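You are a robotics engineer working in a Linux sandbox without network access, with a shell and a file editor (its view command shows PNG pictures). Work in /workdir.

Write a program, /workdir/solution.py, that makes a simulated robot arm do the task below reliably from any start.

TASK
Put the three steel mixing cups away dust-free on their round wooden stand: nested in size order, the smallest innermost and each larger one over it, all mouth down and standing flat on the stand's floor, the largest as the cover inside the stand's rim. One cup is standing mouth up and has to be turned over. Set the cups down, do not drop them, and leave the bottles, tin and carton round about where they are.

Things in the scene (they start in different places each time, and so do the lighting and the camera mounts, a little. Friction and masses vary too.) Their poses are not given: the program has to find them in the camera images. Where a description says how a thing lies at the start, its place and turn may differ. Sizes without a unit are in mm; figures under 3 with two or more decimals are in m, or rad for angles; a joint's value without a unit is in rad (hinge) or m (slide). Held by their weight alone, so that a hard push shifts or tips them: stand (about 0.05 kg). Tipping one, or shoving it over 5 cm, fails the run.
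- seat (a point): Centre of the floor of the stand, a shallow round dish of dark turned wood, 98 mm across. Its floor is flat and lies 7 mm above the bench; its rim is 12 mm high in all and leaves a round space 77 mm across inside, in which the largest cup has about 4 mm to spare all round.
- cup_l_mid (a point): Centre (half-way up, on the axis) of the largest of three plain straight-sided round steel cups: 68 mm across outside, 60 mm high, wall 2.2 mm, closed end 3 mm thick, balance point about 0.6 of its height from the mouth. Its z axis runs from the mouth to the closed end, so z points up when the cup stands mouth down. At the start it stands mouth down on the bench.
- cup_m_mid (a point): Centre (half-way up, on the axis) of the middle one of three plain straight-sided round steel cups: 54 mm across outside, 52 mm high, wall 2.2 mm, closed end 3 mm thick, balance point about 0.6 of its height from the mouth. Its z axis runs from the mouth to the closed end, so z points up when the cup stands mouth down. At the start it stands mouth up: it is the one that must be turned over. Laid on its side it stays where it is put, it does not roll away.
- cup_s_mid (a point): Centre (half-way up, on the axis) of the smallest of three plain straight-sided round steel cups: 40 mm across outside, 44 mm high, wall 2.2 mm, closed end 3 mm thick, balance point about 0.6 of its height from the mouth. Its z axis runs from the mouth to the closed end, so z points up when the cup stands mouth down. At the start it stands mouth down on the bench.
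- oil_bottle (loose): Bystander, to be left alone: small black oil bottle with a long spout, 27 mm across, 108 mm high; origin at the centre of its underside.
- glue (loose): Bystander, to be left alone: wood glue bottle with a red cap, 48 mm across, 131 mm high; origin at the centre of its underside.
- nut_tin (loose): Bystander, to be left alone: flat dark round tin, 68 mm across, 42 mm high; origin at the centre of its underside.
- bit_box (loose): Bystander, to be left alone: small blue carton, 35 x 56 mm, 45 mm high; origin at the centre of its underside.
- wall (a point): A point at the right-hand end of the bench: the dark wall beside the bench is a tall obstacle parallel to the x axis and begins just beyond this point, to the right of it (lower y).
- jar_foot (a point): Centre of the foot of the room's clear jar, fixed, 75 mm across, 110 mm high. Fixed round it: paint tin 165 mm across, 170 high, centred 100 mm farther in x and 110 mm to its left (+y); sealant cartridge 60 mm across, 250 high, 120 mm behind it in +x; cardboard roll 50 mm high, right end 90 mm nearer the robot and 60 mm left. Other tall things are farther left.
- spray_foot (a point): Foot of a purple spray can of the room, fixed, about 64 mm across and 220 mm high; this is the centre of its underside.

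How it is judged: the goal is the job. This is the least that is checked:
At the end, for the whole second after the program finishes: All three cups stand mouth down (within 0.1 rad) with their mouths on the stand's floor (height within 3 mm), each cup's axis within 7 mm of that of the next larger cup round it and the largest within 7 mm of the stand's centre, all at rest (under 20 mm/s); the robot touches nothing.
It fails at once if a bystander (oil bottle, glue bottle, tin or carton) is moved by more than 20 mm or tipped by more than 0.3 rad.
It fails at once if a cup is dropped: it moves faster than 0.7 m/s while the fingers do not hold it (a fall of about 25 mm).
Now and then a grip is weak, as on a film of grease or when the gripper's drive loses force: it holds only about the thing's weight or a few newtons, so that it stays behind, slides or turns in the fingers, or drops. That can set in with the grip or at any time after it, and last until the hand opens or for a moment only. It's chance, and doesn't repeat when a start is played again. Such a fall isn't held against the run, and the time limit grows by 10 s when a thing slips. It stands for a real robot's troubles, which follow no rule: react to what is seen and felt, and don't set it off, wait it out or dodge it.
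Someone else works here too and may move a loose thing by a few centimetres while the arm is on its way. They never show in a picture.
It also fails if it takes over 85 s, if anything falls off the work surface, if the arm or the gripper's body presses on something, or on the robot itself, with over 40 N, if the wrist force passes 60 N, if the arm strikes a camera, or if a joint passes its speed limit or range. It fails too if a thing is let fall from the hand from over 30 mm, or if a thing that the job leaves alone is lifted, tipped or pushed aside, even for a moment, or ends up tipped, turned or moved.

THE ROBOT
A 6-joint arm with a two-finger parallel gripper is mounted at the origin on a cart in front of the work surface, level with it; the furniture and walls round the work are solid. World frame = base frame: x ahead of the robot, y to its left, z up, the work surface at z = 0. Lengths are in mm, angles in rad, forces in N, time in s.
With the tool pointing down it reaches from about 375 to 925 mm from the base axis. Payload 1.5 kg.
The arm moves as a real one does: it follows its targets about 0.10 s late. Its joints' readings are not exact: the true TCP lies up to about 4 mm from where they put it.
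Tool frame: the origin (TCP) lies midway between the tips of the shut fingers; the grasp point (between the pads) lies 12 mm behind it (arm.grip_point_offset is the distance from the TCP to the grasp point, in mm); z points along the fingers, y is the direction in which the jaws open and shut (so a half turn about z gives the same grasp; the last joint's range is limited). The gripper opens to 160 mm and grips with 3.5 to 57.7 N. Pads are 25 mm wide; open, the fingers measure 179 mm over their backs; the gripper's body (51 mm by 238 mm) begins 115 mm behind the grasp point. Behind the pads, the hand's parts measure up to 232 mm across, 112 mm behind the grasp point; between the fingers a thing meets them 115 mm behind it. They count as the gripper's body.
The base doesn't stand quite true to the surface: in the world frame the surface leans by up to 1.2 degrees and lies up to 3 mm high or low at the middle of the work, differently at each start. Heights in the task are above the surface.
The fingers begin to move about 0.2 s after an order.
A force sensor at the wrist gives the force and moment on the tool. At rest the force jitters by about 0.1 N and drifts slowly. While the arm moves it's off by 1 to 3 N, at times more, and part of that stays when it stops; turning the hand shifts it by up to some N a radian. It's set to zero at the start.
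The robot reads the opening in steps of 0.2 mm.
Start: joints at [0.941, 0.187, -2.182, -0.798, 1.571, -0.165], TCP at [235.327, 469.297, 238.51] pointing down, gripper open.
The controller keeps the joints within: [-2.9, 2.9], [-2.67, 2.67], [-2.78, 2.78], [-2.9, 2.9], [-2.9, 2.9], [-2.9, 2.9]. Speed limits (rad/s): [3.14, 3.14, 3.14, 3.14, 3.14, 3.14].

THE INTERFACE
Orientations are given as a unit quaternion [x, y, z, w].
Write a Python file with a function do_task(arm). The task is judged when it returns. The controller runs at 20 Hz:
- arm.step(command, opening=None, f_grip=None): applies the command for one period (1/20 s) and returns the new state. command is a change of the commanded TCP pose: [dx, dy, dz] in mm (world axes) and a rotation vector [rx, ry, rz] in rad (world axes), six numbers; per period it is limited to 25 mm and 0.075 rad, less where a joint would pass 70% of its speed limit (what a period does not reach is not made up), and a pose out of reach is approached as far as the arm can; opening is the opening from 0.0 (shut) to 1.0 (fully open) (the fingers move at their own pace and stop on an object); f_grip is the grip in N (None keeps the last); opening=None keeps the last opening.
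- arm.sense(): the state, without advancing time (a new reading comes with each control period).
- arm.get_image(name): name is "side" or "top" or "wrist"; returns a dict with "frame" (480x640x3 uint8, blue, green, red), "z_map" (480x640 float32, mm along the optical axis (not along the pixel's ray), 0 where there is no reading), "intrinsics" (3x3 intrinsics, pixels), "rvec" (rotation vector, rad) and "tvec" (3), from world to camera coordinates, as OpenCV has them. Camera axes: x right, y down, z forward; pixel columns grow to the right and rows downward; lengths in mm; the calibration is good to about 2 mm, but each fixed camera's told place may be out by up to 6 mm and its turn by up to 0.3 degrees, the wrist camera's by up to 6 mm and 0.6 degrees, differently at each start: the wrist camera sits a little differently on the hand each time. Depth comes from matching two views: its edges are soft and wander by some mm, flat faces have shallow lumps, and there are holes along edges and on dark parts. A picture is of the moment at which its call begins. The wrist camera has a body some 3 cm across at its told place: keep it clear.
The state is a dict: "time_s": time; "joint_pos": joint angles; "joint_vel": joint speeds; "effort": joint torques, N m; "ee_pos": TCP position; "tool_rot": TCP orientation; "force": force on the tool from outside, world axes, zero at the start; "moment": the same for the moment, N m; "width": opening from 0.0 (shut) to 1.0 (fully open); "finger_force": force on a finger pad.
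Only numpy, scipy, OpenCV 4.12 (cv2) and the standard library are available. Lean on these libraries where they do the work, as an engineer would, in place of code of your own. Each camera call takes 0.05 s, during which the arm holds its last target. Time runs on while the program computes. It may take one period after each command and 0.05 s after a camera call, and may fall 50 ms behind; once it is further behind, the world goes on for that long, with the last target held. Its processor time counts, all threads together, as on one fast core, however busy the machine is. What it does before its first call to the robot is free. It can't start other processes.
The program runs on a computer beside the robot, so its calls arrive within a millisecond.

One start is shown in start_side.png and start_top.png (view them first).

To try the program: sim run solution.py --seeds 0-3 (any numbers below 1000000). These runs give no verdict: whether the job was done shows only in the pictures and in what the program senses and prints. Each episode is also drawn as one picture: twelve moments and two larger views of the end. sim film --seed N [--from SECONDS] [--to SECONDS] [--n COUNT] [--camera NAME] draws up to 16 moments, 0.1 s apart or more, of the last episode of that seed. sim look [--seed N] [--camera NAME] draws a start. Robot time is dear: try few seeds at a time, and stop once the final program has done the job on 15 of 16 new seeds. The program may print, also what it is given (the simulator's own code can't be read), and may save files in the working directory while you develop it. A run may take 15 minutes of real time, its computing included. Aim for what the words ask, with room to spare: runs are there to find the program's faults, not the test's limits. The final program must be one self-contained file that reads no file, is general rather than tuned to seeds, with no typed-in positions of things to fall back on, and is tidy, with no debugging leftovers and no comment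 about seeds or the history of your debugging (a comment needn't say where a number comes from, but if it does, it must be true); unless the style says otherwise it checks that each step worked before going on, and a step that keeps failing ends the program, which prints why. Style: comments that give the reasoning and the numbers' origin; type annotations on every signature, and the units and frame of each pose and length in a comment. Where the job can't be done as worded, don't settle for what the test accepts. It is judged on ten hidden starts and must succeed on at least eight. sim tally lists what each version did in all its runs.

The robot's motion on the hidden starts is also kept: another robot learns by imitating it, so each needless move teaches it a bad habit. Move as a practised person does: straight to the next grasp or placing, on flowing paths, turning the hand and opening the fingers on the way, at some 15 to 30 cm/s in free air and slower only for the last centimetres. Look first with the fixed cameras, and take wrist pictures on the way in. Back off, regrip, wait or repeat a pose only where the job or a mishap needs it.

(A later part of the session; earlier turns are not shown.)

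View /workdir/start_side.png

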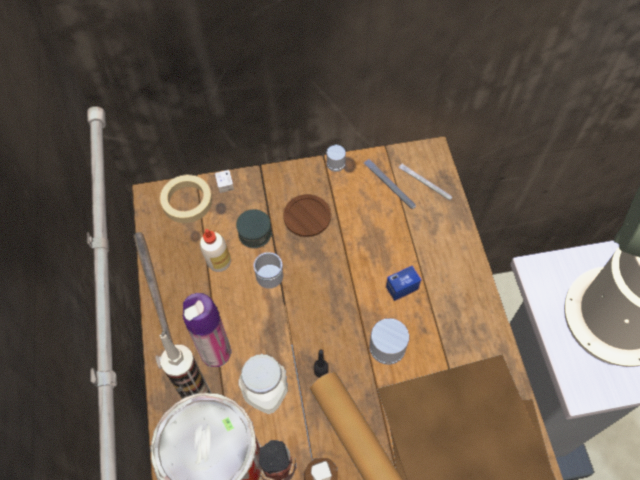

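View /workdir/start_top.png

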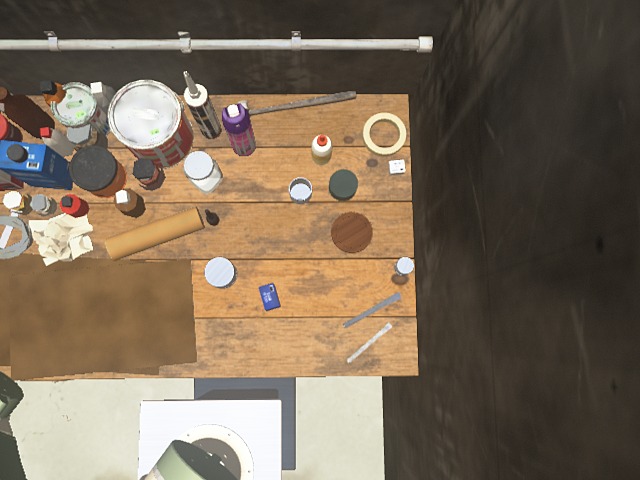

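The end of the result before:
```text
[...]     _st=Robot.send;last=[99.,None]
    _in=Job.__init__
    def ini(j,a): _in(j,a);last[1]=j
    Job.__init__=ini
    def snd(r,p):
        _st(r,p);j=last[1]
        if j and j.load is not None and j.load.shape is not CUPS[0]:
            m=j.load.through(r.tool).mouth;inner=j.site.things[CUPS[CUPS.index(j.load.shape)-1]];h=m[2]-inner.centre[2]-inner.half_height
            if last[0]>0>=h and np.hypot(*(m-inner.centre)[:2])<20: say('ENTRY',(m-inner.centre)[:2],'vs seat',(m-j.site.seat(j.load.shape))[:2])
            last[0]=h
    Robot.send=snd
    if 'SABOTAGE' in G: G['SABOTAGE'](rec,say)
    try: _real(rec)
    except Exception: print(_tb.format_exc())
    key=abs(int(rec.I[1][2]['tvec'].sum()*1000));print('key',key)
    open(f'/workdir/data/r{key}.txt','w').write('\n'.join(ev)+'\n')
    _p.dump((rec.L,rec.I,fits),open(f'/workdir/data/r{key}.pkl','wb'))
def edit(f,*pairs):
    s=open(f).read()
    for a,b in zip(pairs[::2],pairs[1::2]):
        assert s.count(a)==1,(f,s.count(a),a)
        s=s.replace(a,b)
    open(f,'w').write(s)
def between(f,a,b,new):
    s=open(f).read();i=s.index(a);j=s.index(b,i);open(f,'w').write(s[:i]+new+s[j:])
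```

```bash
cd /workdir && cat t9.py blurtail.py; ls data | grep -v '^[rg]'; cat data/r1559103.txt
```

```text
from solution import *
import pickle,glob
from dyn import fk
np.set_printoptions(precision=2,suppress=True,linewidth=200)
for f in glob.glob('data/blur*.pkl'):
  out,m,tm,B,T=pickle.load(open(f,'rb'));o=[]
  for st,im in out:
    v=View(im,B@camera_pose(im)@np.linalg.inv(tm)@m,4);v.shift(rigid(np.eye(3),bench_frame(v)[2]@[*v.eye[:2],0,1]*UP))
    q=st['joint_pos'][None];vel=(fk(q+1e-3*st['joint_vel'])[0]-fk(q)[0])[0]*1e3
    s=track(v,Thing(STAND,*T['stand']));C=v.cloud[v.solid];C=C[np.hypot(*(C[:,:2]-s.centre[:2]).T)<62]
    hh=C[:,2].clip(0,12)*(C[:,2]>3.5)/v.project(C)[1]**-2
    print(vel,'rgb',s.centre,'depth',(C[:,:2]*hh[:,None]).sum(0)/hh.sum(),'tool',moved(camera_pose(im)@np.linalg.inv(tm),np.zeros(3))-st['ee_pos'])
    u=v.project(s.centre)[0].astype(int);print((v.channels['light'][u[1]-3:u[1]+4,u[0]-75:u[0]-45].mean(0)*100).round().astype(int));o.append(im['frame'])
  cv2.imwrite('v.png',np.hstack(o))

import pickle
def do_task(arm):
    r=Robot(arm);S=Site(r.top,r.fixed_view('side'));c=S.things[STAND].centre
    A=np.array([c[0]+0,c[1]+70,170,0,0.]);B=A+[0,-140,0,0,0];out=[]
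    r.follow(plan_route(S,r.lead,A,160,None).poses);r.wait(len(r.path)*.05+.3)
    def snap():
        st=r.state;im=arm.get_image('wrist');out.append((st,im))
    for a,b,v in((A,B,250),(B,A,250)):
        r.follow(straight(a,b,v));r.wait(.6);snap();r.wait(len(r.path)*.05+.5)
    r.follow(straight(A,(A+B)/2,200));r.wait(1.2);snap()
    pickle.dump((out,r.mount,r.told_mount,r.from_world,{k.name:(t.centre,t.axis) for k,t in S.things.items()}),open('/workdir/data/blur%d.pkl'%int(c[0]),'wb'))
blur391.pkl
ex0.pkl
0.00 best_grasp [ 507.04 -426.28   14.4     1.57    0.  ] None 1.57 5.4 [104ms]
0.00 plan_route 82 0 9 to [ 507.04 -426.28   14.4     1.57    0.  ] [92ms]
4.08 look lvl 7.9 tcp [ 504.99 -408.34   62.87]  [23ms]
4.08 refine small cup [ 513.37 -422.59   21.52] [-0.01 -0.    1.  ] 0.96 [8ms]
4.08 steer True [ 6.33  3.69 -0.48  0.    0.  ] [31ms]
5.13 pick gap 39.6 ff 22.0 load [ 0.24 -0.   -7.53] 0.0 trk [ 0.83 -0.24  0.08] [490ms]
5.13 plan_route 25 3 4 to [ 391.14 -288.88   25.48    1.57   -0.  ] [27ms]
6.18 touch_down True cup [ 513.91 -423.16   22.75] h 1.2 push [-4.62  4.47 11.31] [27ms]
6.18 note *** small cup the grip was weak, so it was put back [0ms]
6.53 look lvl 7.7 tcp [ 512.64 -422.12   14.11]  [35ms]
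6.53 refine stand [ 390.38 -286.31    4.77] [ 0.  0. -1.] 1.00 [16ms]
6.53 refine small cup [ 513.7  -422.     21.87] [-0.01  0.02  1.  ] 1.00 [16ms]
6.53 best_grasp [ 513.7  -422.     14.27    1.57    0.  ] None 1.57 0.9 [96ms]
7.28 pick gap 39.4 ff 22.0 load [ 0.07 -0.   -7.11] 0.0 trk [ 0.24 -0.08  0.49] [129ms]
7.28 plan_route 25 3 4 to [ 390.38 -286.38   24.65    1.57   -0.  ] [18ms]
7.73 refine small cup [ 511.14 -419.8    39.81] [-0.01  0.01  1.  ] 1.00 [32ms]
7.73 look lvl 7.1 tcp [ 511.48 -419.65   32.87] load [-0.16 -0.33 -6.95] [ 0.01 -0.01 -1.  ] -0.5 [66ms]
7.73 refine stand [ 389.76 -285.87    5.48] [ 0. -0. -1.] 1.00 [12ms]
8.38 refine small cup [ 430.4  -330.87   67.86] [-0.02  0.01  1.  ] 1.00 [28ms]
8.38 look lvl 6.7 tcp [ 430.77 -330.71   60.69] load [-0.17 -0.35 -7.17] [ 0.   -0.01 -1.  ] -0.3 [66ms]
8.38 refine stand [ 389.42 -283.37    5.97] [ 0. -0. -1.] 0.96 [16ms]
8.38 steer True [-0.6   3.22  1.15  0.    0.01] [28ms]
9.43 touch_down True cup [ 389.62 -283.38   28.76] h -0.5 push [-5.35  6.27 14.29] [41ms]
9.78 look lvl 6.6 tcp [ 390.4  -283.33   21.24]  [41ms]
9.78 refine stand [ 391.63 -286.36    6.16] [ 0.  0. -1.] 1.00 [20ms]
9.78 refine small cup [ 389.98 -283.29   28.98] [-0.01  0.01  1.  ] 1.00 [16ms]
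9.78 place off [3.5, 279.2, 179.2] [504ms]
9.78 best_grasp [538.86 -39.55  16.51   0.79   0.79] [ 495.   -237.43] 1.57 11.1 [299ms]
9.78 plan_route 45 7 12 to [538.86 -39.55  16.51   0.79   0.79] [52ms]
11.54 look lvl 8.6 tcp [516.91 -76.93  92.68]  [42ms]
11.54 refine middle cup [532.21 -39.13  25.22] [ 0.03  0.02 -1.  ] 0.67 [20ms]
11.54 refine middle cup [532.21 -39.13  25.22] [ 0.03  0.02 -1.  ] 0.67 [16ms]
11.54 note *** middle cup it is not where it was [0ms]
12.04 look lvl 8.9 tcp [537.51 -38.24  74.25]  [22ms]
12.04 refine stand [ 391.63 -286.36    6.16] [ 0.  0. -1.] 0.00 [12ms]
12.04 refine stand [ 391.63 -286.36    6.16] [ 0.  0. -1.] 0.00 [8ms]
12.04 refine middle cup [529.18 -43.07  25.2 ] [-0.01 -0.01 -1.  ] 1.00 [12ms]
12.04 best_grasp [535.18 -37.07  16.51   0.79   0.79] [ 495.   -237.43] 1.57 9.9 [260ms]
12.04 plan_route 18 0 12 to [535.18 -37.07  16.51   0.79   0.79] [56ms]
12.54 look lvl 8.9 tcp [536.97 -38.02  88.87]  [39ms]
12.54 refine middle cup [528.83 -42.91  25.32] [-0.  0. -1.] 0.99 [20ms]
12.54 steer True [-0.35  0.16  0.    0.    0.  ] [35ms]
13.74 pick gap 53.8 ff 22.0 load [ -0.05  -0.   -12.08] 135.0 trk [ 0.4  -0.26  0.31] [540ms]
13.74 plan_route 35 3 3 to [ 495.   -245.94   22.42    1.57   -0.79] [24ms]
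14.19 refine middle cup [526.3  -47.53  38.6 ] [-0.02 -0.02 -1.  ] 1.00 [28ms]
14.19 look lvl 8.9 tcp [532.24 -41.78  30.34] load [ -0.43  -0.3  -11.67] [-0.7   0.01  0.72] 135.8 [66ms]
15.39 refine middle cup [ 504.88 -197.93   67.62] [-0.14 -0.92 -0.35] 1.00 [24ms]
15.39 look lvl 6.9 tcp [ 504.47 -202.47   56.98] load [ -0.43  -0.28 -11.56] [-0.7   0.01  0.72] 135.9 [66ms]
15.39 steer True [ 0.28  0.5   0.23  0.   -0.02] [28ms]
16.49 touch_down True cup [ 494.95 -237.67   26.02] h -1.0 push [-1.9   3.64  6.16] [46ms]
16.84 look lvl 5.9 tcp [ 495.4  -245.23   17.19]  [41ms]
16.84 refine middle cup [ 493.33 -237.97   26.78] [ 0.01 -1.   -0.  ] 0.99 [16ms]
16.84 place off [3.5, 112.6, 179.2] [474ms]
16.84 best_grasp [ 493.31 -234.69   18.3     1.58    0.79] None 1.31 6.0 [80ms]
18.74 pick gap 53.3 ff 22.0 load [ 3.41 -0.   -9.06] 45.0 trk [ 0.54  0.71 -0.34] [178ms]
18.74 plan_route 43 3 15 to [ 388.52 -293.35   33.17    1.31   -0.79] [23ms]
19.19 refine middle cup [ 490.49 -246.11   45.89] [ 0.   -1.    0.02] 1.00 [32ms]
19.19 look lvl 5.6 tcp [ 490.83 -238.31   36.03] load [  0.91  -0.34 -12.54] [-0.72  0.   -0.69] 46.2 [73ms]
19.19 refine stand [ 392.51 -288.62    6.57] [ 0.  0. -1.] 0.35 [16ms]
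19.19 refine stand [ 392.51 -288.62    6.57] [ 0.  0. -1.] 0.35 [16ms]
20.19 refine middle cup [ 416.79 -273.07  108.35] [-0.08 -0.39  0.92] 0.88 [32ms]
20.19 look lvl 6.5 tcp [ 416.24 -278.74   96.93] load [  1.07  -0.46 -12.71] [-0.7   0.   -0.71] 44.8 [79ms]
20.19 refine stand [ 390.05 -287.78    5.35] [ 0.  0. -1.] 1.00 [16ms]
20.19 steer True [-1.36 -2.41 -5.09  0.    0.  ] [44ms]
20.99 ENTRY [ 0.91 -2.91] vs seat [ 0.09 -1.38]
21.64 refine middle cup [ 389.36 -286.05   33.9 ] [-0.08 -0.19  0.98] 0.99 [32ms]
21.64 look lvl 5.3 tcp [ 387.56 -296.2    27.1 ] load [  2.47  -0.86 -12.08] [-0.84 -0.03 -0.55] 56.7 [67ms]
21.64 touch_down True cup [ 389.37 -286.05   33.89] h -3.5 push [-0.88  2.92  4.31] [103ms]
22.04 look lvl 5.3 tcp [ 387.26 -295.81   25.69]  [40ms]
22.04 refine stand [ 390.97 -286.07    5.67] [ 0.  0. -1.] 1.00 [16ms]
22.04 refine middle cup [ 390.99 -281.27   32.66] [-0.01  0.    1.  ] 1.00 [16ms]
22.04 place off [3.5, 4.8, 179.0] [706ms]
22.04 best_grasp [ 413.62 -109.68   24.41    0.26   -0.26] None -0.79 2.7 [96ms]
22.04 plan_route 42 8 11 to [ 413.62 -109.68   24.41    0.26   -0.26] [48ms]
23.64 look lvl 6.6 tcp [ 407.09 -152.6   100.12]  [41ms]
23.64 refine large cup [ 422.85 -104.32   29.69] [-0.03 -0.02  1.  ] 0.98 [16ms]
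23.64 steer True [ 6.23  4.56 -0.31  0.    0.  ] [28ms]
24.94 pick gap 67.7 ff 22.0 load [ 0.22 -0.   -5.  ] 14.9 trk [ 1.78 -0.41  0.81] [384ms]
24.94 plan_route 39 3 17 to [ 389.92 -282.61   35.89   -0.79   -0.26] [20ms]
25.39 refine large cup [ 418.13 -107.79   46.8 ] [-0. -0.  1.] 1.00 [16ms]
25.39 look lvl 6.4 tcp [ 418.12 -108.21   42.29] load [-1.07 -0.41 -4.38] [-0.27 -0.   -0.96] 15.4 [48ms]
25.39 refine stand [ 390.8 -288.3    5.2] [ 0. -0. -1.] 1.00 [8ms]
26.09 refine large cup [ 399.02 -223.87  104.3 ] [-0.01  0.01  1.  ] 0.91 [16ms]
26.09 look lvl 6.9 tcp [ 398.86 -224.23   99.97] load [-1.13 -0.39 -4.18] [-0.27 -0.   -0.96] 15.7 [37ms]
26.09 refine stand [ 392.02 -286.5     5.57] [ 0.  0. -1.] 0.99 [12ms]
26.09 steer True [ 1.8  -1.73  0.35  0.   -0.01] [20ms]
26.89 ENTRY [ 0.98 -3.28] vs seat [ 0.99 -0.88]
27.79 touch_down True cup [ 392.44 -284.78   36.15] h -0.5 push [-4.55  3.25 13.77] [34ms]
28.14 look lvl 7.0 tcp [ 391.56 -284.35   31.16]  [33ms]
28.14 refine stand [ 392.34 -286.33    5.28] [ 0.  0. -1.] 1.00 [12ms]
28.14 refine large cup [ 392.41 -285.04   35.98] [-0.01  0.    1.  ] 1.00 [12ms]
28.14 place off [3.5, 4.8, 1.3] [417ms]
29.19 look lvl 7.3 tcp [ 391.51 -284.16  126.68]  [41ms]
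29.19 refine stand [ 392.72 -286.07    5.36] [ 0. -0. -1.] 1.00 [16ms]
29.19 refine large cup [ 392.92 -284.94   36.02] [-0.01 -0.01  1.  ] 1.00 [16ms]
```

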